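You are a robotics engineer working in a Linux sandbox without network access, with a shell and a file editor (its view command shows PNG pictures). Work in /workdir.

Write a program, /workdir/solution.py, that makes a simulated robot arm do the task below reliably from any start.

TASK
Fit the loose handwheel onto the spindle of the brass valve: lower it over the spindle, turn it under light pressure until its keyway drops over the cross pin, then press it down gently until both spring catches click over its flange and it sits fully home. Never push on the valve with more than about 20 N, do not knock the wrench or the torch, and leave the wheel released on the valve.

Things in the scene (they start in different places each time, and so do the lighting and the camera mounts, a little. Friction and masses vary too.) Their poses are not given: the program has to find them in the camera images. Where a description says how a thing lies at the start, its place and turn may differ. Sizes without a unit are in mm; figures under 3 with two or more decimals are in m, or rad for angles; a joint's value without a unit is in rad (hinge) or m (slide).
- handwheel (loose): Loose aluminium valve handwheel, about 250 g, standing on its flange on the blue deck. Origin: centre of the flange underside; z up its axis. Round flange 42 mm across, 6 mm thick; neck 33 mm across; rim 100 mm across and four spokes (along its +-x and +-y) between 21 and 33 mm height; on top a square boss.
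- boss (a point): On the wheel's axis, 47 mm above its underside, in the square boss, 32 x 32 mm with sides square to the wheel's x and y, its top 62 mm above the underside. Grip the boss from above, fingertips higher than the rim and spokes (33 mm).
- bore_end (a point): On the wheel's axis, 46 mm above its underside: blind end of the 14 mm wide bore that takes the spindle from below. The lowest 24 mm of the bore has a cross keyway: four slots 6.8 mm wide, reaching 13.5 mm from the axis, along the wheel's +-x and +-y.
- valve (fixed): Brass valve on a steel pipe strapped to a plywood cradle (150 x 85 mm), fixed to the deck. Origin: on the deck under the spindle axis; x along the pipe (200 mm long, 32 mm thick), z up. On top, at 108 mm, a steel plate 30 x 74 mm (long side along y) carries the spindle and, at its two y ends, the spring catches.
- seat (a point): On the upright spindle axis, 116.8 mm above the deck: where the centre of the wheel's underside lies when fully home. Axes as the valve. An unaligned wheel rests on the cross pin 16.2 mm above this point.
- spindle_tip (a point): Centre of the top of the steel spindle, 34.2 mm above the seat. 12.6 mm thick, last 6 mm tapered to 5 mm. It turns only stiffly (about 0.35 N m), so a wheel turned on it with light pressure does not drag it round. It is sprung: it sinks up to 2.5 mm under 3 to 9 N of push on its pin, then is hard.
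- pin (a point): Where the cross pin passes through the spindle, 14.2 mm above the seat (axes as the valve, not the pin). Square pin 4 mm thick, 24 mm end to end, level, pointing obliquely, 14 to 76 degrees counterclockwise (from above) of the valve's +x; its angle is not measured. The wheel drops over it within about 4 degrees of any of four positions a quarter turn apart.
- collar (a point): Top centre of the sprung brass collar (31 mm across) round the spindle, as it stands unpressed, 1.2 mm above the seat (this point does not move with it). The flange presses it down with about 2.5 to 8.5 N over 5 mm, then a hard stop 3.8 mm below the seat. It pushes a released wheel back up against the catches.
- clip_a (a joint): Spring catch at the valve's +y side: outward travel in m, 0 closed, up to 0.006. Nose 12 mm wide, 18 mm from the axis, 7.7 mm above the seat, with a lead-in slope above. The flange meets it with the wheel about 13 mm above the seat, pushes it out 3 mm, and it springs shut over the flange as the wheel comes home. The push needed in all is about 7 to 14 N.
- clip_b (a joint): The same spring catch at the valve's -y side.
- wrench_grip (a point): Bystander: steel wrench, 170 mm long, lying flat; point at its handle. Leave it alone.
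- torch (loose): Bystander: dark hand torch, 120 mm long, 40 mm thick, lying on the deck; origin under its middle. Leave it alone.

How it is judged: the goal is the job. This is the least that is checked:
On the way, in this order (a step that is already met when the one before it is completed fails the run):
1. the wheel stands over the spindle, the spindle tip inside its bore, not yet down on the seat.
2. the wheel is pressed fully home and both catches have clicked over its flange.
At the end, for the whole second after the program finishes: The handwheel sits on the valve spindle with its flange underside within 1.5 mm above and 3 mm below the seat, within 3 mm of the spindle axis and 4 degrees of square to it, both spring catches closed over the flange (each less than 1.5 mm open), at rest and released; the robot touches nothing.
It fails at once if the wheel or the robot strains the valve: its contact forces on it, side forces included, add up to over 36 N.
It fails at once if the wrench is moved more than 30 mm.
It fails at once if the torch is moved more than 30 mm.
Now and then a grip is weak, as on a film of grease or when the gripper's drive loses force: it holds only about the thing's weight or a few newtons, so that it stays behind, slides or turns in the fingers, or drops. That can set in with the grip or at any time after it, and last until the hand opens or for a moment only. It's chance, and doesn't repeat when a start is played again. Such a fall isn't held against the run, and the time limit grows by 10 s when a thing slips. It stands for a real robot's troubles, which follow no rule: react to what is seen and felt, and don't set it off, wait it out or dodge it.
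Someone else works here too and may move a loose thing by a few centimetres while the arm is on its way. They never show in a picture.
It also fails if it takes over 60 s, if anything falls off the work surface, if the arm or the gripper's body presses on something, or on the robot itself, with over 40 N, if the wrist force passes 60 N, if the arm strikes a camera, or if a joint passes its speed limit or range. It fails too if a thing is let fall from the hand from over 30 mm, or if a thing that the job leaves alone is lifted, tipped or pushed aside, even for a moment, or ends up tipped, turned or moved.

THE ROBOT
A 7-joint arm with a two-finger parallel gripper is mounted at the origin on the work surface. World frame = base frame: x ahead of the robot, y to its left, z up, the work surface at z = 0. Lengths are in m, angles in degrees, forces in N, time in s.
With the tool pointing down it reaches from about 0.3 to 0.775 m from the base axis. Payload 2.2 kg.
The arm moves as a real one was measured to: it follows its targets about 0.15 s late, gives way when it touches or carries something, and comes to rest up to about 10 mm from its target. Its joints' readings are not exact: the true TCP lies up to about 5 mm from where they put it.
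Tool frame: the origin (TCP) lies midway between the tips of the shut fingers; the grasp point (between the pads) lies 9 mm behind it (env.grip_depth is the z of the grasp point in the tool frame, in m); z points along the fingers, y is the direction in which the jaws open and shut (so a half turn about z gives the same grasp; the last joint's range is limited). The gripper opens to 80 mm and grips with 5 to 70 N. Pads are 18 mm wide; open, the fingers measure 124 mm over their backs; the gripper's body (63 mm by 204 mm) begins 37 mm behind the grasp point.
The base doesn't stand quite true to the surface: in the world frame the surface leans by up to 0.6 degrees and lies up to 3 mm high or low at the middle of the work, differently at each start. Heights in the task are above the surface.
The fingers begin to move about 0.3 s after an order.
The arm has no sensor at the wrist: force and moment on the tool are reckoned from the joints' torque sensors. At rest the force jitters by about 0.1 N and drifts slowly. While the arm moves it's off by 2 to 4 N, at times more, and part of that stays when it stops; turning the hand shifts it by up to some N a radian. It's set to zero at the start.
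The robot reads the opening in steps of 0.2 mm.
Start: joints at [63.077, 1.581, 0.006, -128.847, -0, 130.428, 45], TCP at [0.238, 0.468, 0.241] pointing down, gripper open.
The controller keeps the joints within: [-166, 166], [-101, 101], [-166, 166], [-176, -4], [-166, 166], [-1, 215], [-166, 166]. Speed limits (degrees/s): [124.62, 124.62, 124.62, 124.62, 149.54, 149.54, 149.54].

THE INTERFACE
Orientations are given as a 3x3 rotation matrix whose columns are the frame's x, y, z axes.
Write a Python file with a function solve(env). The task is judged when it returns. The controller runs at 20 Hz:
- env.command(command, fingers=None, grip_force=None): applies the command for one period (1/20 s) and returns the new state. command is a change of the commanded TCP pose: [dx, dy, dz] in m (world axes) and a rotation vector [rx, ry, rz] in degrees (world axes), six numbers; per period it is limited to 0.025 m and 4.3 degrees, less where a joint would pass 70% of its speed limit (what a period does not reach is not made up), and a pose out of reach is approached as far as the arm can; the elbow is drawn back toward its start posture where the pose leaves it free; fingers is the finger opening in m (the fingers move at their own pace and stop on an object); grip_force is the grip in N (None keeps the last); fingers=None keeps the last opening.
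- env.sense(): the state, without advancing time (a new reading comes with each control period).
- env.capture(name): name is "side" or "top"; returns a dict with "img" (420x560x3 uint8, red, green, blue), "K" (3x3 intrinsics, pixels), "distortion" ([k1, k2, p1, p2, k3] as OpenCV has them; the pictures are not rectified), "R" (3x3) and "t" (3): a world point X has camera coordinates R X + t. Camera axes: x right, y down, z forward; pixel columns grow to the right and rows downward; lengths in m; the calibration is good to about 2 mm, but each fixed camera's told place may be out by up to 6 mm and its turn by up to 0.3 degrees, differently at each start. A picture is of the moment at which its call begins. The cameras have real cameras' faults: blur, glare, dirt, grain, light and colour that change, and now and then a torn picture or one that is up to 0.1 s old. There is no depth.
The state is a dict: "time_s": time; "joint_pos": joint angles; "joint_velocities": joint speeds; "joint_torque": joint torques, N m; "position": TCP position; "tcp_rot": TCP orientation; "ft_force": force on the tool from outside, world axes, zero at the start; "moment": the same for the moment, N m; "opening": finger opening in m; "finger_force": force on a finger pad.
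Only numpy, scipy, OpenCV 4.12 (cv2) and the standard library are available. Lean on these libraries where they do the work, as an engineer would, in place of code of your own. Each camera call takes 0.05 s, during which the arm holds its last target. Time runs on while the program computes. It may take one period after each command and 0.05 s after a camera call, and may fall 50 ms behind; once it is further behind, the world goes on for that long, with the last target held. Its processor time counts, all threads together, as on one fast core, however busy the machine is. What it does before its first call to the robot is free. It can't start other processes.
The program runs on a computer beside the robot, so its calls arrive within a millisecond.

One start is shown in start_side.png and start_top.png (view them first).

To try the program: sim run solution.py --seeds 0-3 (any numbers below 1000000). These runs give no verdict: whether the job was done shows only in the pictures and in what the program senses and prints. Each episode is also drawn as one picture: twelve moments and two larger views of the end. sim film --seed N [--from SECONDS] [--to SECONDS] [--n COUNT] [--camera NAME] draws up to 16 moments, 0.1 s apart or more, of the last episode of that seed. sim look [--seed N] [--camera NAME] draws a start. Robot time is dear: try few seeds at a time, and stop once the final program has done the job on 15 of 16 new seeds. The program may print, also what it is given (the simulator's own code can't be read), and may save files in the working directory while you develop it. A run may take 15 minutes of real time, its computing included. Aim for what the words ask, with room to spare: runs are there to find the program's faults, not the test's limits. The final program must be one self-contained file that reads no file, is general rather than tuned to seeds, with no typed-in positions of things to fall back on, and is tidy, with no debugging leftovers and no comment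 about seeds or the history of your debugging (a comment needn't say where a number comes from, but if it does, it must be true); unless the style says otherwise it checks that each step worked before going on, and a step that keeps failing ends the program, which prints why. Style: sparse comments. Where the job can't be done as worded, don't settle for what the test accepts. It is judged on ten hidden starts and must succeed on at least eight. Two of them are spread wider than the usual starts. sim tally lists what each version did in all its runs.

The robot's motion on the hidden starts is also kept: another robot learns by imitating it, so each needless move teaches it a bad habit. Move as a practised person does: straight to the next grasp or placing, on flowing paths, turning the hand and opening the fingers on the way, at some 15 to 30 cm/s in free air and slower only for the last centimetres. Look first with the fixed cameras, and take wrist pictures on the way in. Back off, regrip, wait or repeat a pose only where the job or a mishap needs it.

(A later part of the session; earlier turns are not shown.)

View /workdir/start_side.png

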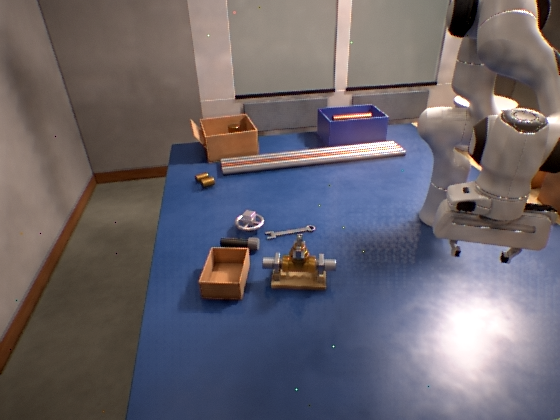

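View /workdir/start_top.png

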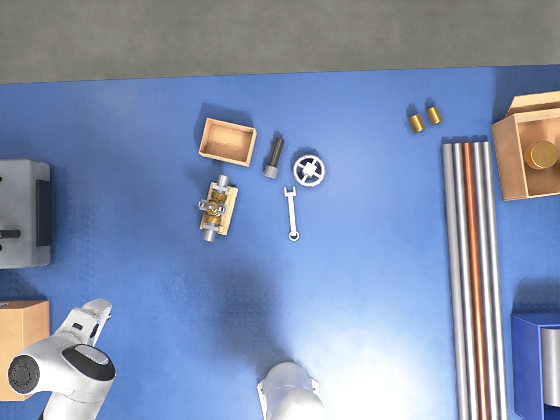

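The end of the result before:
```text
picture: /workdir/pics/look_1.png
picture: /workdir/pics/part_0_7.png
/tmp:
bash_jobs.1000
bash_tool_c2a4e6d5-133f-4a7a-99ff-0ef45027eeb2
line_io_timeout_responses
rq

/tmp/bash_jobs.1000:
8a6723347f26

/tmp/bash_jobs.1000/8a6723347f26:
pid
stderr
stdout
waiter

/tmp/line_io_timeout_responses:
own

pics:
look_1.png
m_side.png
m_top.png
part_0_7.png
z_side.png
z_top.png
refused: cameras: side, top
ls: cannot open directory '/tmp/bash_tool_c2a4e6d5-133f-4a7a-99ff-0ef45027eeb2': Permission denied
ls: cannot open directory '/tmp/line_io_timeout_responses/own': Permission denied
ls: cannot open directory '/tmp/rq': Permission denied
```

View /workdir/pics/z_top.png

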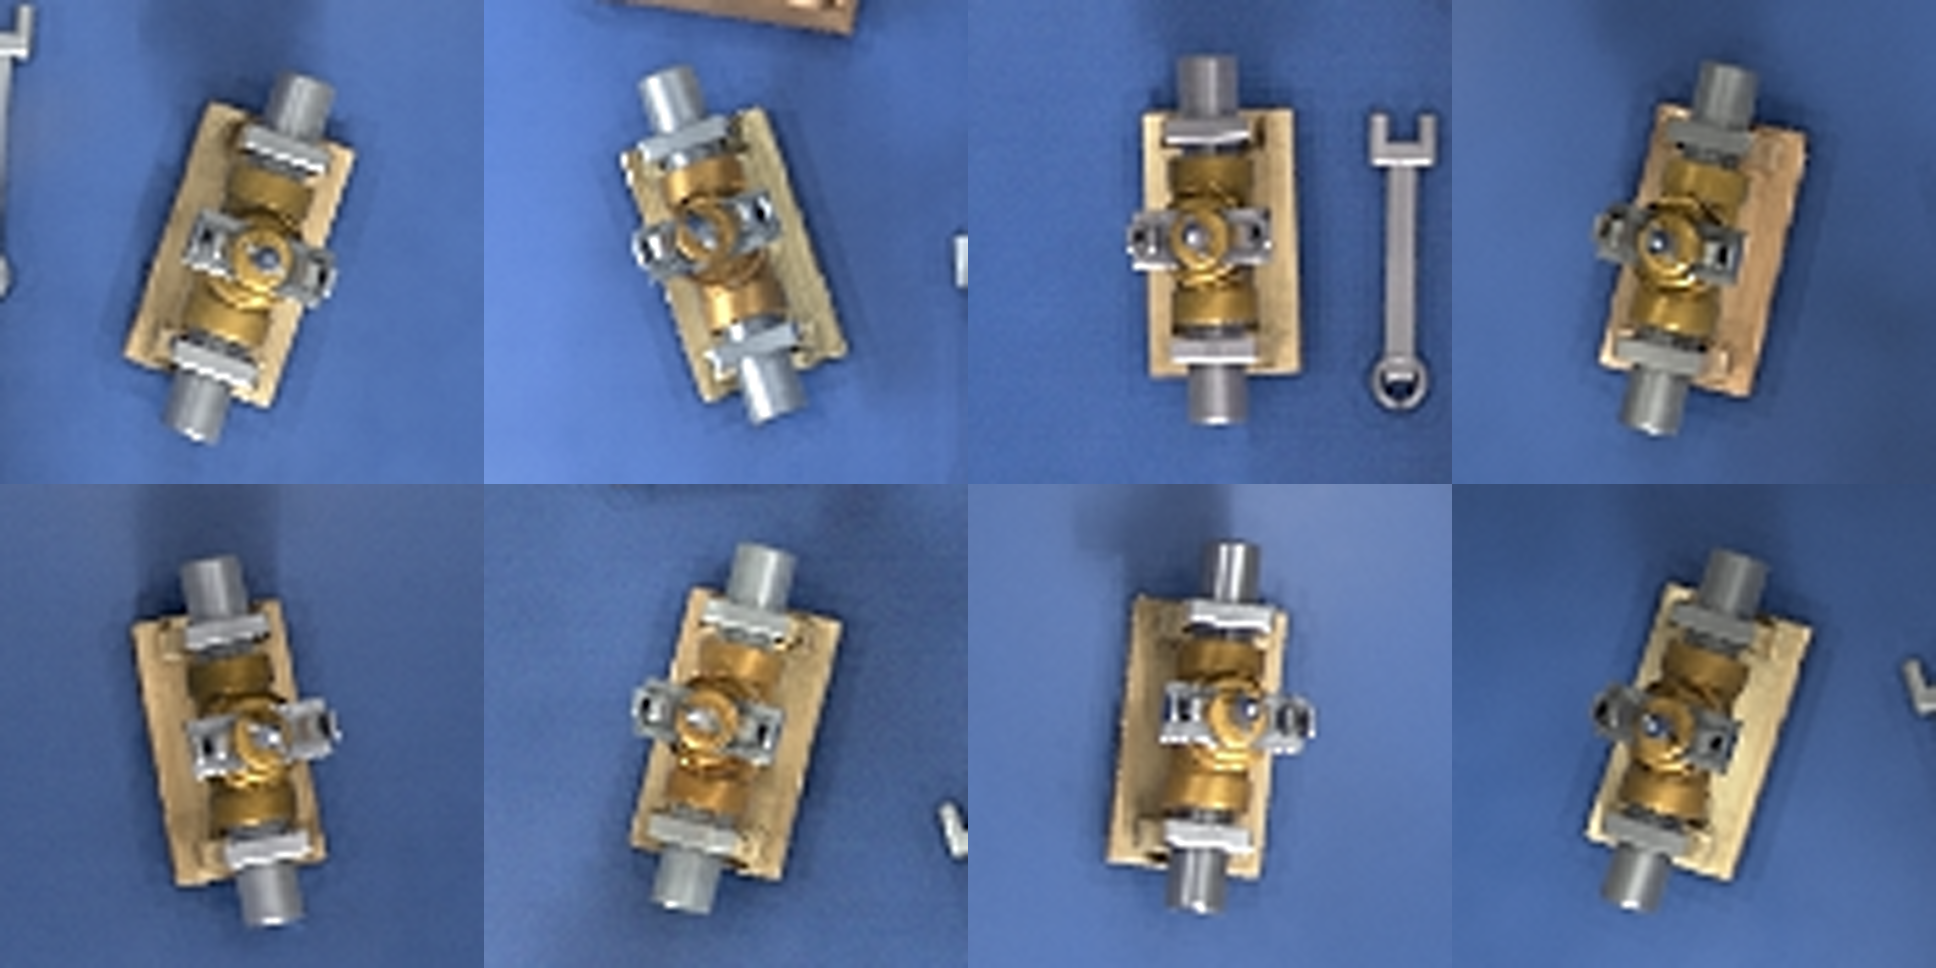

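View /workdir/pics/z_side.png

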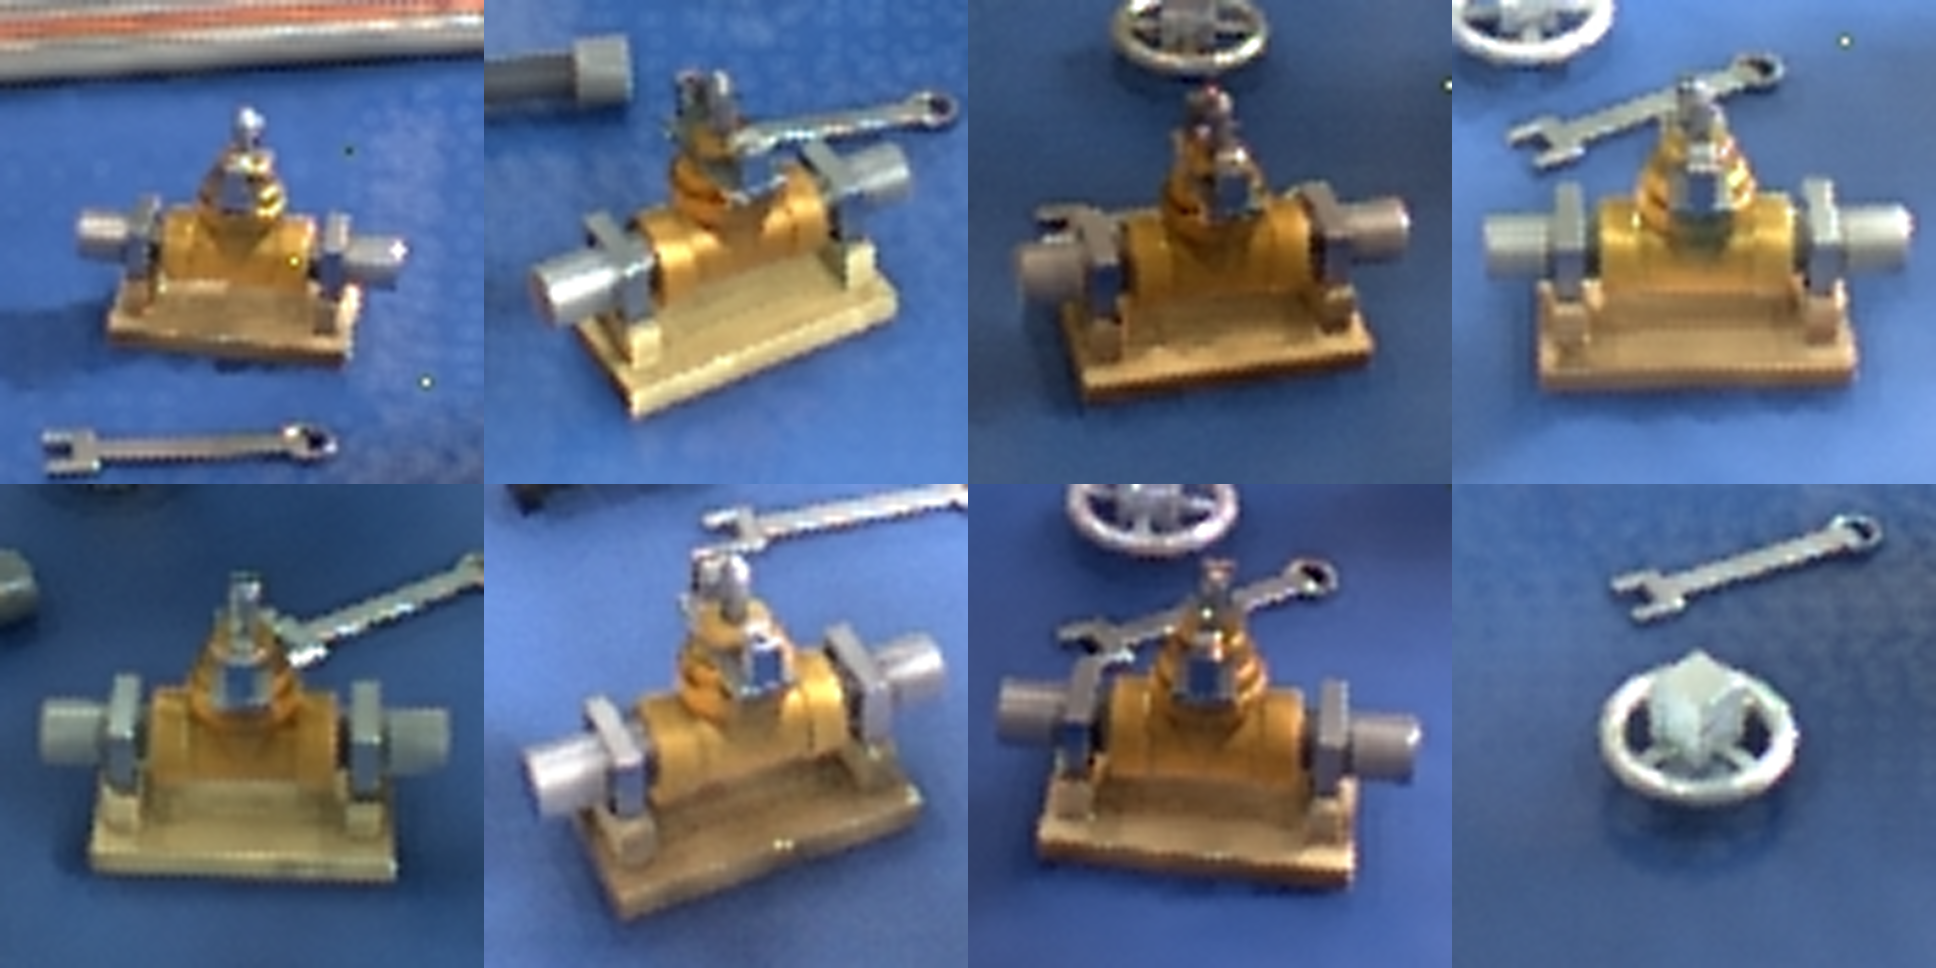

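```bash
cd /workdir; cat > vis.py <<'E'
import cv2
import numpy as np
from scipy.spatial.transform import Rotation

cv2.setNumThreads(1)
MM = 1e-3
UP = np.array([0.0, 0.0, 1.0])


def rot_z(deg):
    return Rotation.from_euler("z", deg, degrees=True).as_matrix()


def wrap(angle, period):
    return (angle + period / 2) % period - period / 2


# A part is (material, is_round, centre, half sizes, axes); round parts lie along their own z.
def box(material, centre, size, turn=0):
    return material, False, np.array(centre) * MM, np.array(size) * MM / 2, rot_z(turn)


def post(material, width, z0, z1):
    return material, True, UP * (z0 + z1) * MM / 2, np.array([width, width, z1 - z0]) * MM / 2, np.eye(3)


def rod(material, centre, width, length, turn=0):
    axes = rot_z(turn) @ np.array([[0, 0, 1], [1, 0, 0], [0, 1, 0]])
    return material, True, np.array(centre) * MM, np.array([width, width, length]) * MM / 2, axes


def wheel_parts(rr=44, rw=12, sw=9):
    parts = [post("hub", 42, 0, 6), post("hub", 33, 6, 33), box("boss", (0, 0, 47.5), (32, 32, 29))]
    parts += [rod("spoke", (0, 0, 27), sw, 88, a) for a in (0, 90)]
    parts += [rod("rim", rot_z(a) @ (rr, 0, 27), rw, 19.5, a + 90) for a in np.arange(0, 360, 22.5)]
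    return parts

VP=dict(bt=12,pz=52,sx=62,sl=14,sw=46,st=72,wl=18,ww=60,wt=34,bw=42,nw=47,nx=39,nl=18,b1=42,b2=50,z2=84,z3=92,cy=29,cl=14,cw=14,ct=130,pl=200,pw=32,L=150,W=85)
def valve_parts(**k):
    from types import SimpleNamespace as S
    p=S(**{**VP,**k})
    parts = [box("wood", (0, 0, p.bt/2), (p.L, p.W, p.bt)), rod("pipe", (0, 0, p.pz), p.pw, p.pl),
             rod("brass", (0, 0, p.pz), p.bw, 80), post("brass", p.b1, p.pz, 103), post("brass", p.b2, p.z2, p.z3),
             box("plate", (0, 0, 106), (30, 74, 4)), post("collar", 31, 108, 118), post("spindle", 12.6, 118, 149)]
    for s in (-1, 1):
        parts += [box("saddle", (s*p.sx, 0, p.wt/2), (p.wl, p.ww, p.wt)), box("strap", (s*p.sx, 0, p.st/2), (p.sl, p.sw, p.st)),
                  rod("brass", (s*p.nx, 0, p.pz), p.nw, p.nl), box("catch", (0, s*p.cy, (108+p.ct)/2), (p.cw, p.cl, p.ct-108))]
    return parts

CORNERS = np.array([[x, y, z] for x in (-1, 1) for y in (-1, 1) for z in (-1, 1)])


class View:
    """A picture with its camera model."""

    def __init__(self, shots):
        shot = shots[0]
        frames = [s["img"] for s in shots]
        if len(frames) == 3:
            a, b, c = frames
            frames = [np.maximum(np.minimum(a, b), np.minimum(np.maximum(a, b), c))]
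        self.img = frames[0].astype(np.float32)
        self.K, self.dist, self.R, self.t = (np.array(shot[k], float) for k in ("K", "distortion", "R", "t"))
        self.eye = -self.R.T @ self.t

    def project(self, points):
        c = np.asarray(points) @ self.R.T + self.t
        x, y = c[..., 0] / c[..., 2], c[..., 1] / c[..., 2]
        k1, k2, p1, p2, k3 = self.dist
        r = x * x + y * y
        gain = 1 + r * (k1 + r * (k2 + r * k3))
        u = x * gain + 2 * p1 * x * y + p2 * (r + 2 * x * x)
        v = y * gain + 2 * p2 * x * y + p1 * (r + 2 * y * y)
        return np.stack([self.K[0, 0] * u + self.K[0, 2], self.K[1, 1] * v + self.K[1, 2]], -1)

    def rays(self, pixels):
        n = cv2.undistortPoints(np.asarray(pixels, float).reshape(-1, 1, 2), self.K, self.dist)[:, 0]
        return np.c_[n, np.ones(len(n))] @ self.R

    def at_height(self, point, z):
        """Where the line of sight through a point meets the level z."""
        ray = point - self.eye
        return self.eye + ray * (z - self.eye[2]) / ray[2]


def outlines(view, parts, pos, rot):
    corners = np.array([c + (CORNERS * h) @ a.T for _, _, c, h, a in parts])
    return view.project(corners @ rot.T + pos)


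def cast(origin, rays, is_round, half):
    """Depth (inf for a miss) and normal at which rays enter a part, in its own frame."""
    rays = rays + np.float32(1e-9)
    near, far, normals = [], [], []
    for k in ((2,) if is_round else (0, 1, 2)):
        mid, span = -origin[k] / rays[k], half[k] / np.abs(rays[k])
        near.append(mid - span)
        far.append(mid + span)
    if is_round:
        a = rays[0] ** 2 + rays[1] ** 2
        mid = -(origin[0] * rays[0] + origin[1] * rays[1]) / a
        gap = (half[0] ** 2 - (origin[0] * rays[1] - origin[1] * rays[0]) ** 2 / a) / a
        span = np.sign(gap) * np.sqrt(np.abs(gap))
        near.append(mid - span)
        far.append(mid + span)
    depth = np.max(near, 0)
    if is_round:
        wall = (near[1] == depth) / half[0]
        normal = [(origin[0] + depth * rays[0]) * wall, (origin[1] + depth * rays[1]) * wall,
                  -np.sign(rays[2]) * (wall == 0)]
    else:
        normal = -np.sign(rays) * (np.array(near) == depth)
    return np.where(depth < np.min(far, 0), depth, np.inf), np.array(normal, np.float32)


class Patch:
    """The piece of a picture round a thing, to be compared with renderings of its model."""
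    FINE = 3

    def __init__(self, view, parts, pos, rot, margin=6):
        self.view, self.parts = view, parts
        px = outlines(view, parts, pos, rot).reshape(-1, 2)
        limit = np.array(view.img.shape[1::-1])
        self.lo = np.clip(px.min(0) - margin, 0, limit - 8).astype(int)
        hi = np.clip(px.max(0) + margin + 1, self.lo + 8, limit).astype(int)
        self.size = hi - self.lo
        self.img = cv2.GaussianBlur(view.img[self.lo[1]:hi[1], self.lo[0]:hi[0]], (0, 0), 0.6)
        grid = np.stack(np.meshgrid(np.arange(self.lo[0], hi[0]), np.arange(self.lo[1], hi[1])), -1)
        self.uv = ((grid - self.lo) / self.size - 0.5).astype(np.float32)
        self.sight = view.rays(grid).reshape(*grid.shape[:2], 3).astype(np.float32)
        self.rays = np.ascontiguousarray(cv2.resize(self.sight, None, fx=self.FINE, fy=self.FINE).transpose(2, 0, 1))
        self.materials = sorted({p[0] for p in parts})

    def render(self, pos, rot):
        """Per material: its cover of each pixel, and that cover times the surface normal."""
        shape = self.rays.shape[1:]
        depth = np.full(shape, np.inf, np.float32)
        label = np.full(shape, -1, np.int8)
        shade = np.ones((4, *shape), np.float32)
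        px = (outlines(self.view, self.parts, pos, rot) - self.lo + 0.5) * self.FINE
        starts, ends = np.maximum(px.min(1), 0).astype(int), np.maximum(px.max(1) + 1, 0).astype(int)
        for (material, is_round, centre, half, axes), a, b in zip(self.parts, starts, ends):
            area = np.s_[..., a[1]:b[1], a[0]:b[0]]
            frame = (rot @ axes).astype(np.float32)
            origin = frame.T @ (self.view.eye - pos - rot @ centre)
            d, n = cast(origin.astype(np.float32), np.tensordot(frame.T, self.rays[area], 1), is_round, half.astype(np.float32))
            front = d < depth[area]
            np.copyto(depth[area], d, where=front)
            np.copyto(shade[1:][area], np.tensordot(frame, n, 1), where=front)
            label[area][front] = self.materials.index(material)
        shade = cv2.merge(list(shade))
        layers = [cv2.resize(cv2.copyTo(shade, (label == m).view(np.uint8)), tuple(self.size), interpolation=cv2.INTER_AREA)
                  for m in range(len(self.materials))]
        return np.concatenate([cv2.GaussianBlur(l, (5, 5), 0.7) for l in layers], 2)

    def explain(self, pos, rot, weight=None):
        """The rendering in the colours and light that suit the picture best."""
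        layers = self.render(pos, rot)
        cover = layers[..., ::4].sum(2)
        near = cv2.dilate((cover > 0.3).view(np.uint8), np.ones((7, 7), np.uint8)) > 0
        back = (1 - cover)[..., None]
        basis = np.concatenate([layers, back, back * self.uv], 2)
        w = (np.ones(near.sum(), np.float32) if weight is None else weight[near])[:, None]
        a = basis[near]
        colours = np.linalg.solve(a.T @ (a * w) + 0.02 * np.eye(a.shape[1]), a.T @ (self.img[near] * w))
        return (basis.reshape(-1, a.shape[1]) @ colours.astype(np.float32)).reshape(self.img.shape), near, cover

    def fit(self, pos, rot, height, turns=(UP,), rounds=8):
        """Shift the model across the line of sight and turn it about the given axes to match the picture."""
        weight = None
        across = self.view.R[:2]
        for _ in range(rounds):
            model, near, cover = self.explain(pos, rot, weight)
            error = self.img - model
            size = (error ** 2).sum(2)
            weight = 1 / (1 + size / (6 * np.median(size[near]) + 1))
            pivot = pos + rot[:, 2] * height
            sight = self.sight[near]
            points = self.view.eye + sight * ((pivot - self.view.eye) @ rot[:, 2] / (sight @ rot[:, 2]))[:, None]
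            moves = [a * MM for a in across] + [np.cross(a, points - pivot) * np.radians(1) for a in turns]
            gx, gy = (cv2.Sobel(model, -1, i, 1 - i, ksize=1, scale=0.5)[near] for i in (1, 0))
            base = self.view.project(points)
            flows = [self.view.project(points + m) - base for m in moves]
            root = np.sqrt(weight[near])[:, None]
            jac = np.stack([(-(gx * f[:, :1] + gy * f[:, 1:]) * root).ravel() for f in flows], 1)
            step = np.linalg.solve(jac.T @ jac + np.eye(len(moves)), jac.T @ (error[near] * root).ravel())
            step = np.clip(1.3*step, -4, 4)
            if len(turns):
                rot = Rotation.from_rotvec(step[2:] @ np.array(turns), degrees=True).as_matrix() @ rot
            pos = pivot + step[:2] @ across * MM - rot[:, 2] * height
            if np.abs(step).max() < 0.1:
                break
        self.model=model; self.n=_
        seen = self.img[near]
        return pos, rot, 1 - size[near].sum() / ((seen - seen.mean(0)) ** 2).sum()


CELL = 4 * MM
AREA = (0.22, 0.88, -0.46, 0.46)


def deck_map(view, z):
    """The picture resampled on a level grid (rows along x, columns along y): lightness and warmth."""
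    x, y = np.meshgrid(np.arange(*AREA[:2], CELL), np.arange(*AREA[2:], CELL), indexing="ij")
    grid = np.stack([x, y, np.full_like(x, z)], -1)
    img = cv2.remap(cv2.GaussianBlur(view.img, (0, 0), 0.7), view.project(grid).astype(np.float32), None, cv2.INTER_LINEAR, borderMode=cv2.BORDER_REPLICATE)
    return grid, img


def stencil(reach, turn):
    n = round(reach * MM / CELL)
    u, v = np.meshgrid(*[np.arange(-n, n + 1) * CELL / MM] * 2, indexing="ij")
    c, s = np.cos(np.radians(turn)), np.sin(np.radians(turn))
    return np.abs(c * u + s * v), np.abs(c * v - s * u)


def best_matches(grid, img, templates, count, floor):
    """The best places of a set of {turn: template}, as (score, position, turn)."""
    n = len(next(iter(templates.values())))
    mean = cv2.blur(img, (n, n))
    spread = np.sqrt(np.maximum(cv2.blur(img * img, (n, n)) - mean * mean, 0) + floor ** 2)
    scores = []
    for t in templates.values():
        t = cv2.GaussianBlur(t.astype(np.float32), (0, 0), 0.7)
        scores.append(cv2.filter2D(img, -1, (t - t.mean()) / (t.std() * t.size)) / spread)
    scores = np.array(scores)
    best = scores.max(0)
    found = []
    for _ in range(count):
        i, j = np.unravel_index(best.argmax(), best.shape)
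        found.append((best[i, j], grid[i, j] * (1, 1, 0), list(templates)[scores[:, i, j].argmax()]))
        cv2.circle(best, (int(j), int(i)), n // 2, -1, -1)
    return found


def wheel_guesses(view, count=2):
    grid, img = deck_map(view, 0.03)
    templates = {}
    for turn in range(0, 90, 15):
        x, y = stencil(60, turn)
        r = np.hypot(x, y)
        templates[turn] = (r < 50) & ((r > 38) | (np.minimum(x, y) < 4.5) | (np.maximum(x, y) < 16))
    return best_matches(grid, img[..., 0].copy(), templates, count, 6)


def valve_guesses(view, count=2):
    grid, img = deck_map(view, 0.04)
    templates = {}
    for turn in range(-90, 90, 10):
        x, y = stencil(112, turn)
        templates[turn] = np.where((x < 100) & (x > 50) & (y < np.where(x < 70, 23, 16)) | (x < 15) & (y > 16) & (y < 37), 0.55, (x < 75) & (y < 42.5))
    return best_matches(grid, img[..., 0] - img[..., 2], templates, count, 6)

def yaw_of(rot):
    return np.degrees(np.arctan2(rot[1, 0], rot[0, 0]))
E
cat > t1.py <<'E'
import pickle,time
from vis import *
np.set_printoptions(precision=1,suppress=True,linewidth=200)
W,V=wheel_parts(),valve_parts();T=[];out={}
for i in range(20):
    d=pickle.load(open(f'data/s{i}.pkl','rb')); top,side=View(d['top']),View(d['side'])
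    t=time.process_time(); gw=wheel_guesses(top); gv=valve_guesses(top); t1=time.process_time()
    print(i,'%.2f %.2f | %.2f %.2f'%(gw[0][0],gw[1][0],gv[0][0],gv[1][0]),end=' ')
    row=[]
    for nm,P,g,h in (('w',W,gw,.03),('v',V,gv,.04)):
        p,r=g[0][1],rot_z(g[0][2]); a=Patch(top,P,p,r); p,r,q=a.fit(p,r,h); p=top.at_height(p+h*UP,h)-h*UP
        b=Patch(side,P,p,r,9); p2,r2,q2=b.fit(p,r,h,rounds=15)
        out[i,nm]=(p,r,p2,r2)
        print('|',p[:2]*1e3,'%.1f q%.2f n%d'%(yaw_of(r),q,a.n),side.R[:2]@(p2-p)*1e3,'%.1f q%.2f n%d'%(yaw_of(r2)-yaw_of(r),q2,b.n),end=' ')
        for c in (a,b): row+= [cv2.resize(np.clip(m,0,255).astype(np.uint8)[...,::-1],(240,240),interpolation=cv2.INTER_CUBIC) for m in (c.img,c.model)]
    T.append(np.hstack(row)); print('%.2f %.2f'%(t1-t,time.process_time()-t1))
cv2.imwrite('pics/fit.png',np.vstack([T[i] for i in (0,1,7,11,14)])); pickle.dump(out,open('data/fits.pkl','wb'))
E
OPENBLAS_NUM_THREADS=1 python3 t1.py
```

View /workdir/pics/fit.png

```text
0 0.90 0.45 | 0.96 0.79 | [592.1 268.2] 44.1 q0.86 n1 [ 7.6 -2.2] 0.7 q0.91 n14 | [ 453.9 -140.3] -19.6 q0.70 n3 [4.2 0.7] -0.2 q0.76 n5 0.06 0.11
1 0.82 0.49 | 0.93 0.75 | [ 529.9 -179.1] 21.1 q0.81 n6 [-7.8 -3.9] 9.6 q0.75 n14 | [601.5 176.5] 17.8 q0.80 n3 [-7.7 -5. ] 0.8 q0.81 n14 0.05 0.17
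2 0.89 0.46 | 0.92 0.75 | [524.4 247. ] 64.6 q0.85 n6 [0.4 4.1] 0.2 q0.90 n12 | [ 412.1 -264. ] -16.6 q0.79 n7 [ 1.  -3.7] -0.8 q0.62 n6 0.05 0.14
3 0.88 0.44 | 0.89 0.71 | [ 479.8 -136.1] 76.7 q0.86 n1 [1.2 1. ] 2.3 q0.79 n10 | [519.7 133.1] 3.2 q0.77 n4 [0.8 3.4] -2.4 q0.64 n6 0.06 0.10
4 0.83 0.46 | 0.94 0.76 | [524.9 273.2] 20.7 q0.81 n7 [-1.4 -1.9] 1.4 q0.86 n5 | [ 496.2 -163.7] -17.1 q0.71 n5 [-3.5 -2.9] 0.7 q0.74 n6 0.05 0.11
5 0.84 0.51 | 0.88 0.71 | [645.  -58.4] 35.0 q0.83 n7 [-2.9  3. ] 1.6 q0.74 n11 | [515.3  42.5] -9.1 q0.70 n2 [-1.5 -0.1] 0.3 q0.76 n3 0.05 0.10
6 0.88 0.50 | 0.92 0.74 | [551.9 208. ] 57.1 q0.85 n3 [0.7 2.7] 0.4 q0.92 n6 | [506.9 -97.8] -4.8 q0.63 n6 [-0.3 -0.7] -0.9 q0.77 n4 0.05 0.10
7 0.88 0.48 | 0.94 0.77 | [527.8 -40.3] 80.7 q0.85 n2 [-1.   1.1] -2.7 q0.91 n7 | [496.6 213.4] -10.9 q0.77 n7 [0.3 1. ] -1.0 q0.67 n5 0.05 0.12
8 0.91 0.44 | 0.94 0.79 | [529.3 187. ] 31.0 q0.88 n6 [ 2.4 -2.4] -0.2 q0.93 n5 | [ 533.3 -202.6] 11.2 q0.77 n5 [ 2.1 -2.2] -1.1 q0.71 n6 0.06 0.12
9 0.85 0.46 | 0.94 0.77 | [ 614.9 -178.6] 33.3 q0.73 n7 [2.4 7.3] 28.9 q0.63 n14 | [448.3 190.7] 10.6 q0.73 n6 [3.9 7.1] 1.7 q0.62 n14 0.05 0.20
10 0.87 0.48 | 0.92 0.76 | [464.3 162.7] 65.5 q0.83 n7 [2.4 2.6] 2.6 q0.84 n7 | [ 608.6 -280. ] -14.1 q0.68 n5 [-0.5  5.9] -2.2 q0.65 n14 0.05 0.14
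11 0.86 0.49 | 0.93 0.75 | [405.1 292. ] 11.8 q0.75 n6 [-11.8   3.8] -0.5 q0.90 n14 | [ 396.7 -182.9] -18.7 q0.74 n6 [-12.4  -3.6] -1.0 q0.68 n14 0.05 0.17
12 0.91 0.49 | 0.94 0.76 | [ 590.2 -152.2] 32.4 q0.89 n6 [-5.2 -6.1] 8.9 q0.89 n11 | [567.6 188.1] -12.9 q0.78 n7 [-2.9 -6.6] -0.8 q0.68 n11 0.05 0.17
13 0.84 0.41 | 0.90 0.72 | [591.4 -27.1] 57.0 q0.84 n5 [10.1 -6.5] 2.6 q0.85 n14 | [410.8 241.2] -10.0 q0.65 n4 [ 6. -8.] -0.5 q0.62 n14 0.06 0.19
14 0.80 0.51 | 0.89 0.73 | [ 642.8 -263.8] -6.6 q0.81 n7 [-6.8 -4. ] -0.6 q0.84 n14 | [627.6 245.8] 15.0 q0.74 n7 [-7.8 -0.2] -1.6 q0.79 n8 0.06 0.18
15 0.87 0.52 | 0.92 0.77 | [488.5 159.2] 37.8 q0.85 n5 [2.6 2.7] -0.0 q0.90 n8 | [ 612.4 -200.6] -18.2 q0.73 n7 [1. 6.] -2.2 q0.69 n14 0.06 0.16
16 0.84 0.48 | 0.94 0.72 | [ 590.6 -206.8] 10.6 q0.80 n7 [-9.5 -1.6] 0.7 q0.80 n13 | [542.9  17. ] -6.3 q0.68 n2 [-8.4 -0.9] -0.3 q0.75 n5 0.05 0.11
17 0.88 0.50 | 0.91 0.75 | [452.3  96.1] 70.7 q0.87 n2 [-8.6 -7.2] 0.8 q0.89 n12 | [ 635.2 -234.2] -5.4 q0.62 n5 [-9.1 -5.5] -2.3 q0.61 n9 0.05 0.13
18 0.81 0.48 | 0.94 0.76 | [ 486.5 -138.3] 66.6 q0.75 n7 [0.5 1.5] 0.5 q0.82 n8 | [578.8 157.9] -16.8 q0.80 n4 [1.2 2.7] -1.9 q0.72 n8 0.05 0.14
19 0.87 0.47 | 0.93 0.64 | [515.1 -24.2] 68.0 q0.85 n4 [-0.2  0.5] -1.1 q0.91 n8 | [534.1 213.3] -17.5 q0.77 n6 [-1.7  0.1] -1.1 q0.64 n4 0.06 0.12
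```

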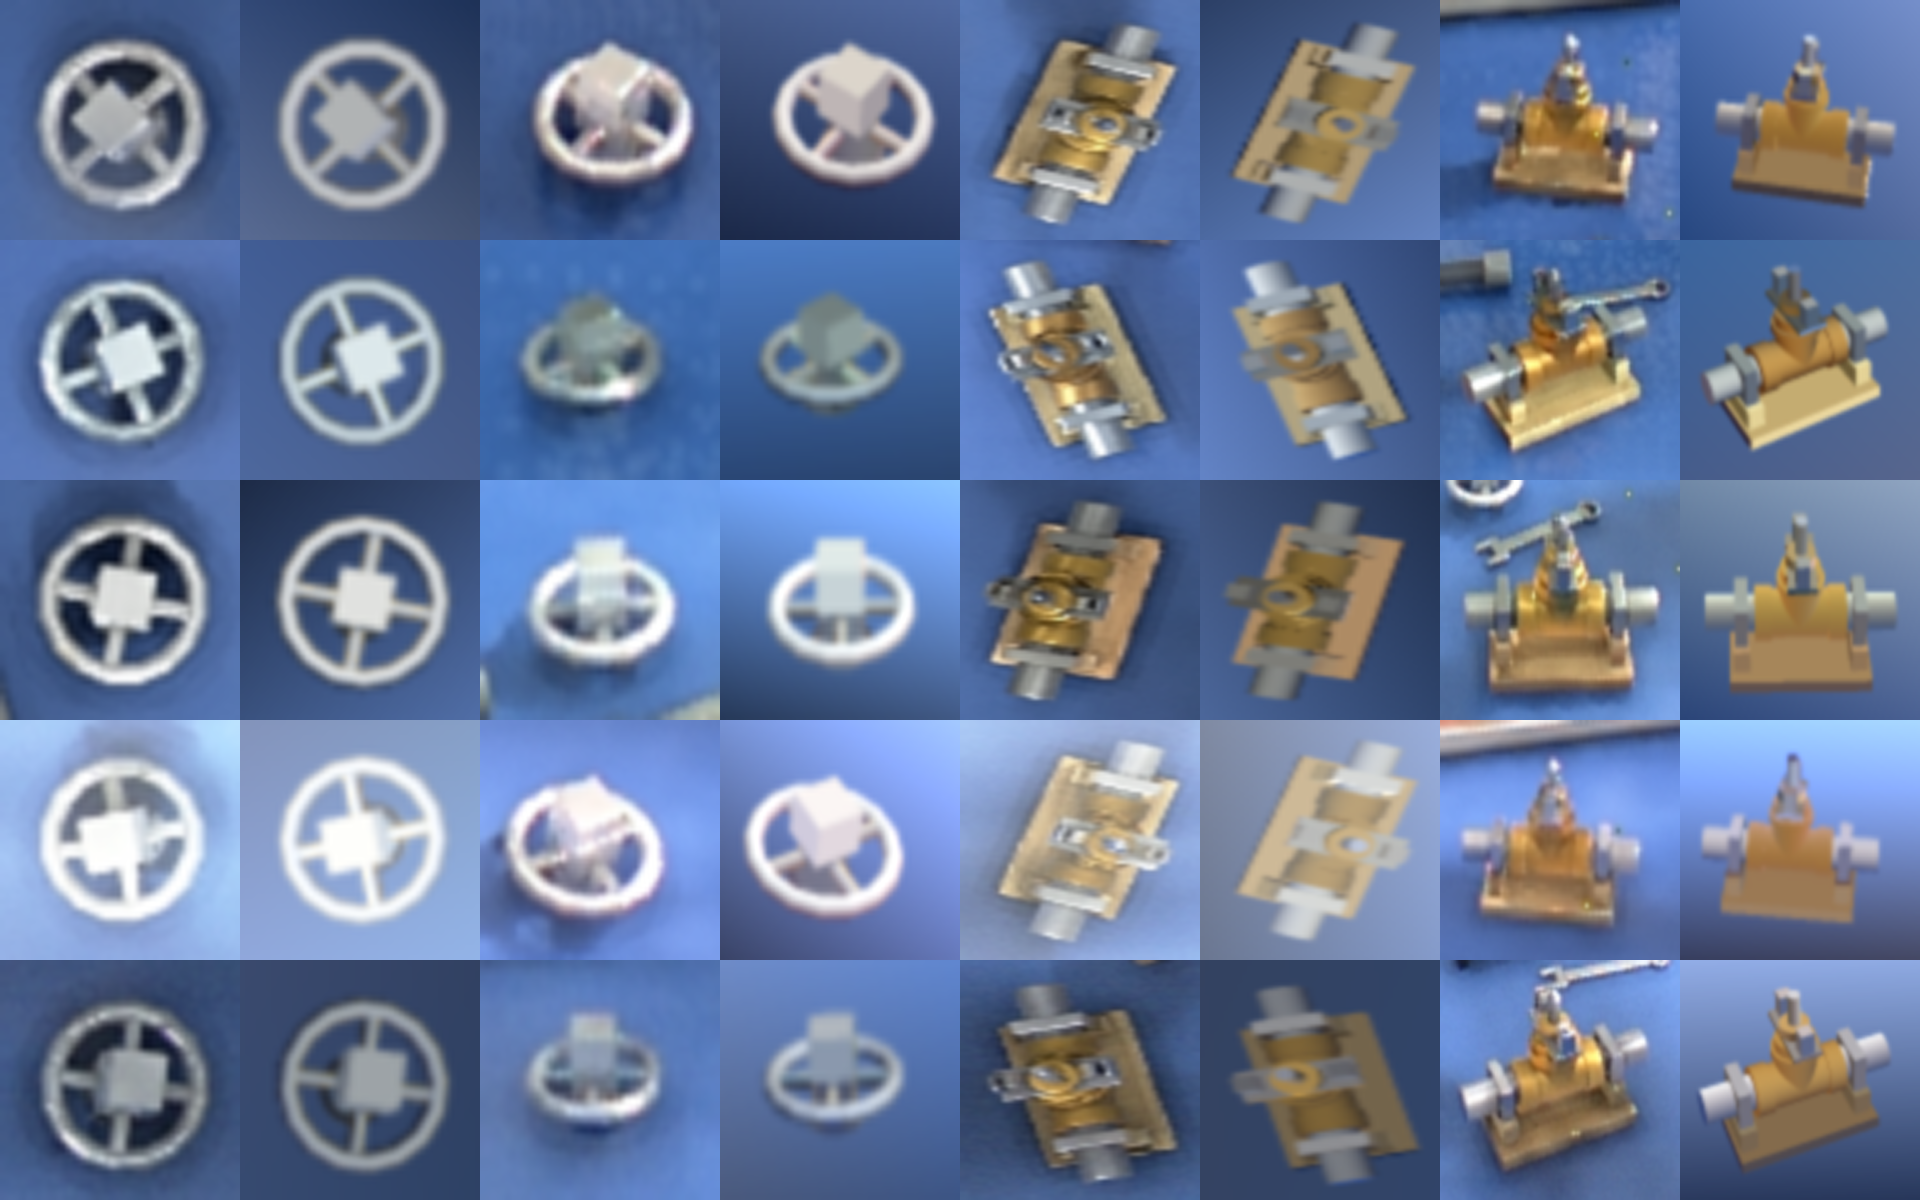

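```bash
cd /workdir; python3 - <<'E'
s=open('vis.py').read()
a=s.index("    def explain"); b=s.index("CELL = 4")
s=s[:a]+'''    def basis(self, pos, rot):
        """Images whose mix should give the picture, and the pixels on and near the model."""
        layers = self.render(pos, rot)
        cover = layers[..., ::4].sum(2)
        near = cv2.dilate((cover > 0.3).view(np.uint8), np.ones((7, 7), np.uint8)) > 0
        back = np.dstack([np.ones_like(cover), self.uv, cv2.GaussianBlur(cover, (0, 0), 3)])
        return np.dstack([layers, back * (1 - cover)[..., None]]), near

    def fit(self, pos, rot, height, turns=(UP,), rounds=12):
        """Shift the model across the line of sight and turn it about the given axes to match the picture.

        Colours and light are free. Returns the pose and the share of the picture that it explains.
        """
        weight = np.ones(self.img.shape[:2], np.float32)
        across = self.view.R[:2]
        for _ in range(rounds):
            basis, near = self.basis(pos, rot)
            root = np.sqrt(weight[near])[:, None]
            a = (basis[near] * root).astype(float)
            solver = np.linalg.inv(a.T @ a + 0.02 * np.eye(a.shape[1]))
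            model = np.tensordot(basis, solver @ (a.T @ (self.img[near] * root)), 1)
            error = self.img - model
            size = (error ** 2).sum(2)
            weight = 1 / (1 + size / (8 * np.median(size[near]) + 1))
            pivot = pos + rot[:, 2] * height
            sight = self.sight[near]
            points = self.view.eye + sight * ((pivot - self.view.eye) @ rot[:, 2] / (sight @ rot[:, 2]))[:, None]
            moves = [v * MM for v in across] + [np.cross(v, points - pivot) * np.radians(1) for v in turns]
            gx, gy = (cv2.Sobel(model, -1, i, 1 - i, ksize=1, scale=0.5)[near] * root for i in (1, 0))
            base = self.view.project(points)
            flows = [base - self.view.project(points + m) for m in moves]
            changes = [gx * f[:, :1] + gy * f[:, 1:] for f in flows]
            jac = np.stack([(c - a @ (solver @ (a.T @ c))).ravel() for c in changes], 1)
            step = np.linalg.solve(jac.T @ jac + np.eye(len(moves)), jac.T @ (error[near] * root).ravel())
            step = np.clip(1.2 * step, -4, 4)
            if len(turns):
                rot = Rotation.from_rotvec(step[2:] @ np.array(turns), degrees=True).as_matrix() @ rot
            pos = pivot + step[:2] @ across * MM - rot[:, 2] * height
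            if np.abs(step).max() < 0.08:
                break
        self.model=model; self.n=_
        seen = self.img[near]
        return pos, rot, 1 - size[near].sum() / ((seen - seen.mean(0)) ** 2).sum()


'''+s[b:]
open('vis.py','w').write(s)
E
cat > cal.py <<'E'
import pickle,vis
from vis import *
from multiprocessing import Pool
F=pickle.load(open('data/fits.pkl','rb'))
VW=[];PO=[]
for i in range(20):
    d=pickle.load(open(f'data/s{i}.pkl','rb')); VW+=[View(d['top']),View(d['side'])]; PO+=[F[i,'v'][:2],F[i,'v'][2:]]
keys=[k for k in VP if k not in('pl','pw','L','W')]
def job(a):
    j,(p,r),P=a; V=valve_parts(**P); pa=Patch(VW[j],V,p,r); p,r,q=pa.fit(p,r,.04)
    _,near=pa.basis(p,r)
    def cost(P):
        pa.parts=valve_parts(**P); B=pa.basis(p,r)[0][near].astype(float); y=pa.img[near]
        e=y-B@np.linalg.solve(B.T@B+.02*np.eye(B.shape[1]),B.T@y); return np.log(np.sqrt((e**2).sum(1)+25).mean())
    c=cost(P)
    return (p,r),q,[[cost({**P,k:P[k]+s})-c for s in(-1.5,1.5)] for k in keys]
P=dict(VP)
with Pool(4) as pool:
  for it in range(14):
    R=pool.map(job,[(j,PO[j],P) for j in range(40)]); PO=[r[0] for r in R]; C=np.mean([r[2] for r in R],0)
    for k,(m,p) in zip(keys,C): P[k]=round(float(P[k]+np.clip(-.7*1.5*(p-m)/2/max(p+m,1e-4),-1.5,1.5)),1)
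    print(np.mean([r[1] for r in R]),P)
E
export OPENBLAS_NUM_THREADS=1; python3 t1.py >/dev/null; time python3 cal.py
```

```text
0.7201642994949976 {'bt': 12.3, 'pz': 52.1, 'sx': 60.5, 'sl': 13.0, 'sw': 45.4, 'st': 72.5, 'wl': 19.5, 'ww': 58.6, 'wt': 35.5, 'bw': 43.5, 'nw': 48.5, 'nx': 39.1, 'nl': 19.5, 'b1': 43.5, 'b2': 50.9, 'z2': 82.5, 'z3': 93.5, 'cy': 28.1, 'cl': 15.5, 'cw': 14.0, 'ct': 129.9, 'pl': 200, 'pw': 32, 'L': 150, 'W': 85}
0.733649091507892 {'bt': 12.6, 'pz': 51.8, 'sx': 59.8, 'sl': 13.0, 'sw': 45.3, 'st': 73.4, 'wl': 21.0, 'ww': 57.1, 'wt': 37.0, 'bw': 45.0, 'nw': 49.0, 'nx': 38.5, 'nl': 20.3, 'b1': 45.0, 'b2': 51.2, 'z2': 81.0, 'z3': 94.9, 'cy': 26.6, 'cl': 17.0, 'cw': 14.6, 'ct': 130.1, 'pl': 200, 'pw': 32, 'L': 150, 'W': 85}
0.7382925589843566 {'bt': 12.9, 'pz': 51.9, 'sx': 59.6, 'sl': 13.1, 'sw': 45.0, 'st': 74.1, 'wl': 22.0, 'ww': 55.6, 'wt': 38.5, 'bw': 46.5, 'nw': 49.7, 'nx': 38.0, 'nl': 19.3, 'b1': 45.7, 'b2': 51.8, 'z2': 79.5, 'z3': 94.3, 'cy': 25.4, 'cl': 18.5, 'cw': 14.8, 'ct': 130.2, 'pl': 200, 'pw': 32, 'L': 150, 'W': 85}
0.7402974583602049 {'bt': 13.2, 'pz': 52.1, 'sx': 59.5, 'sl': 13.4, 'sw': 45.0, 'st': 74.5, 'wl': 22.3, 'ww': 55.9, 'wt': 39.7, 'bw': 47.4, 'nw': 50.4, 'nx': 38.2, 'nl': 20.8, 'b1': 46.1, 'b2': 51.9, 'z2': 78.0, 'z3': 93.4, 'cy': 26.3, 'cl': 17.0, 'cw': 14.9, 'ct': 130.3, 'pl': 200, 'pw': 32, 'L': 150, 'W': 85}
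0.7414795854342277 {'bt': 13.5, 'pz': 52.3, 'sx': 59.4, 'sl': 13.4, 'sw': 45.3, 'st': 74.9, 'wl': 22.9, 'ww': 56.4, 'wt': 40.3, 'bw': 48.4, 'nw': 50.4, 'nx': 37.6, 'nl': 19.7, 'b1': 46.2, 'b2': 52.3, 'z2': 76.6, 'z3': 93.1, 'cy': 25.6, 'cl': 18.5, 'cw': 15.1, 'ct': 130.8, 'pl': 200, 'pw': 32, 'L': 150, 'W': 85}
0.7420454952396404 {'bt': 13.8, 'pz': 52.4, 'sx': 59.3, 'sl': 13.5, 'sw': 45.7, 'st': 75.3, 'wl': 24.4, 'ww': 56.9, 'wt': 41.8, 'bw': 49.2, 'nw': 51.2, 'nx': 38.1, 'nl': 21.1, 'b1': 46.6, 'b2': 52.4, 'z2': 75.5, 'z3': 92.9, 'cy': 26.1, 'cl': 18.1, 'cw': 15.3, 'ct': 130.8, 'pl': 200, 'pw': 32, 'L': 150, 'W': 85}
0.7433089552157949 {'bt': 14.0, 'pz': 52.5, 'sx': 59.3, 'sl': 13.4, 'sw': 46.1, 'st': 75.5, 'wl': 24.2, 'ww': 57.2, 'wt': 42.3, 'bw': 49.5, 'nw': 50.7, 'nx': 37.6, 'nl': 19.7, 'b1': 46.8, 'b2': 52.6, 'z2': 75.3, 'z3': 93.3, 'cy': 26.1, 'cl': 19.3, 'cw': 15.4, 'ct': 131.1, 'pl': 200, 'pw': 32, 'L': 150, 'W': 85}
0.7430246252994486 {'bt': 14.1, 'pz': 52.8, 'sx': 59.3, 'sl': 13.7, 'sw': 46.3, 'st': 75.8, 'wl': 22.7, 'ww': 56.8, 'wt': 42.4, 'bw': 50.5, 'nw': 52.2, 'nx': 38.0, 'nl': 20.4, 'b1': 46.9, 'b2': 52.7, 'z2': 75.1, 'z3': 93.2, 'cy': 26.3, 'cl': 18.9, 'cw': 15.4, 'ct': 131.4, 'pl': 200, 'pw': 32, 'L': 150, 'W': 85}
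0.7440527949309278 {'bt': 14.2, 'pz': 52.7, 'sx': 59.3, 'sl': 13.5, 'sw': 46.2, 'st': 76.1, 'wl': 24.2, 'ww': 58.3, 'wt': 42.5, 'bw': 51.8, 'nw': 52.0, 'nx': 37.7, 'nl': 20.3, 'b1': 47.2, 'b2': 53.0, 'z2': 75.3, 'z3': 93.3, 'cy': 26.3, 'cl': 19.0, 'cw': 15.7, 'ct': 131.7, 'pl': 200, 'pw': 32, 'L': 150, 'W': 85}
0.7440891128658029 {'bt': 14.4, 'pz': 52.9, 'sx': 59.3, 'sl': 13.5, 'sw': 46.4, 'st': 76.2, 'wl': 22.7, 'ww': 56.8, 'wt': 42.7, 'bw': 53.3, 'nw': 51.2, 'nx': 37.8, 'nl': 20.6, 'b1': 47.6, 'b2': 53.1, 'z2': 75.4, 'z3': 93.3, 'cy': 26.4, 'cl': 19.2, 'cw': 14.9, 'ct': 131.9, 'pl': 200, 'pw': 32, 'L': 150, 'W': 85}
0.7448043851490347 {'bt': 14.5, 'pz': 52.8, 'sx': 59.3, 'sl': 13.5, 'sw': 46.3, 'st': 76.3, 'wl': 23.3, 'ww': 57.5, 'wt': 42.7, 'bw': 54.6, 'nw': 51.4, 'nx': 37.9, 'nl': 20.9, 'b1': 47.9, 'b2': 53.1, 'z2': 75.4, 'z3': 93.0, 'cy': 26.4, 'cl': 19.3, 'cw': 15.1, 'ct': 132.1, 'pl': 200, 'pw': 32, 'L': 150, 'W': 85}
0.7448343307853236 {'bt': 14.7, 'pz': 52.9, 'sx': 59.3, 'sl': 13.4, 'sw': 46.2, 'st': 76.4, 'wl': 23.7, 'ww': 58.7, 'wt': 42.8, 'bw': 55.0, 'nw': 52.4, 'nx': 38.0, 'nl': 21.1, 'b1': 48.2, 'b2': 53.1, 'z2': 75.4, 'z3': 92.6, 'cy': 26.4, 'cl': 19.3, 'cw': 15.5, 'ct': 132.2, 'pl': 200, 'pw': 32, 'L': 150, 'W': 85}
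0.7451635330101676 {'bt': 14.8, 'pz': 52.9, 'sx': 59.3, 'sl': 13.4, 'sw': 46.3, 'st': 76.5, 'wl': 23.8, 'ww': 58.3, 'wt': 42.9, 'bw': 56.0, 'nw': 52.5, 'nx': 37.9, 'nl': 20.8, 'b1': 48.4, 'b2': 53.2, 'z2': 75.3, 'z3': 93.2, 'cy': 26.5, 'cl': 19.3, 'cw': 15.8, 'ct': 132.3, 'pl': 200, 'pw': 32, 'L': 150, 'W': 85}
0.7444396197208579 {'bt': 14.9, 'pz': 52.9, 'sx': 59.3, 'sl': 13.4, 'sw': 46.3, 'st': 76.6, 'wl': 23.7, 'ww': 57.9, 'wt': 43.3, 'bw': 57.5, 'nw': 53.1, 'nx': 38.1, 'nl': 21.1, 'b1': 48.2, 'b2': 53.3, 'z2': 75.0, 'z3': 93.4, 'cy': 26.4, 'cl': 19.6, 'cw': 15.3, 'ct': 132.3, 'pl': 200, 'pw': 32, 'L': 150, 'W': 85}

real	0m34.612s
user	1m56.957s
sys	0m0.723s
```

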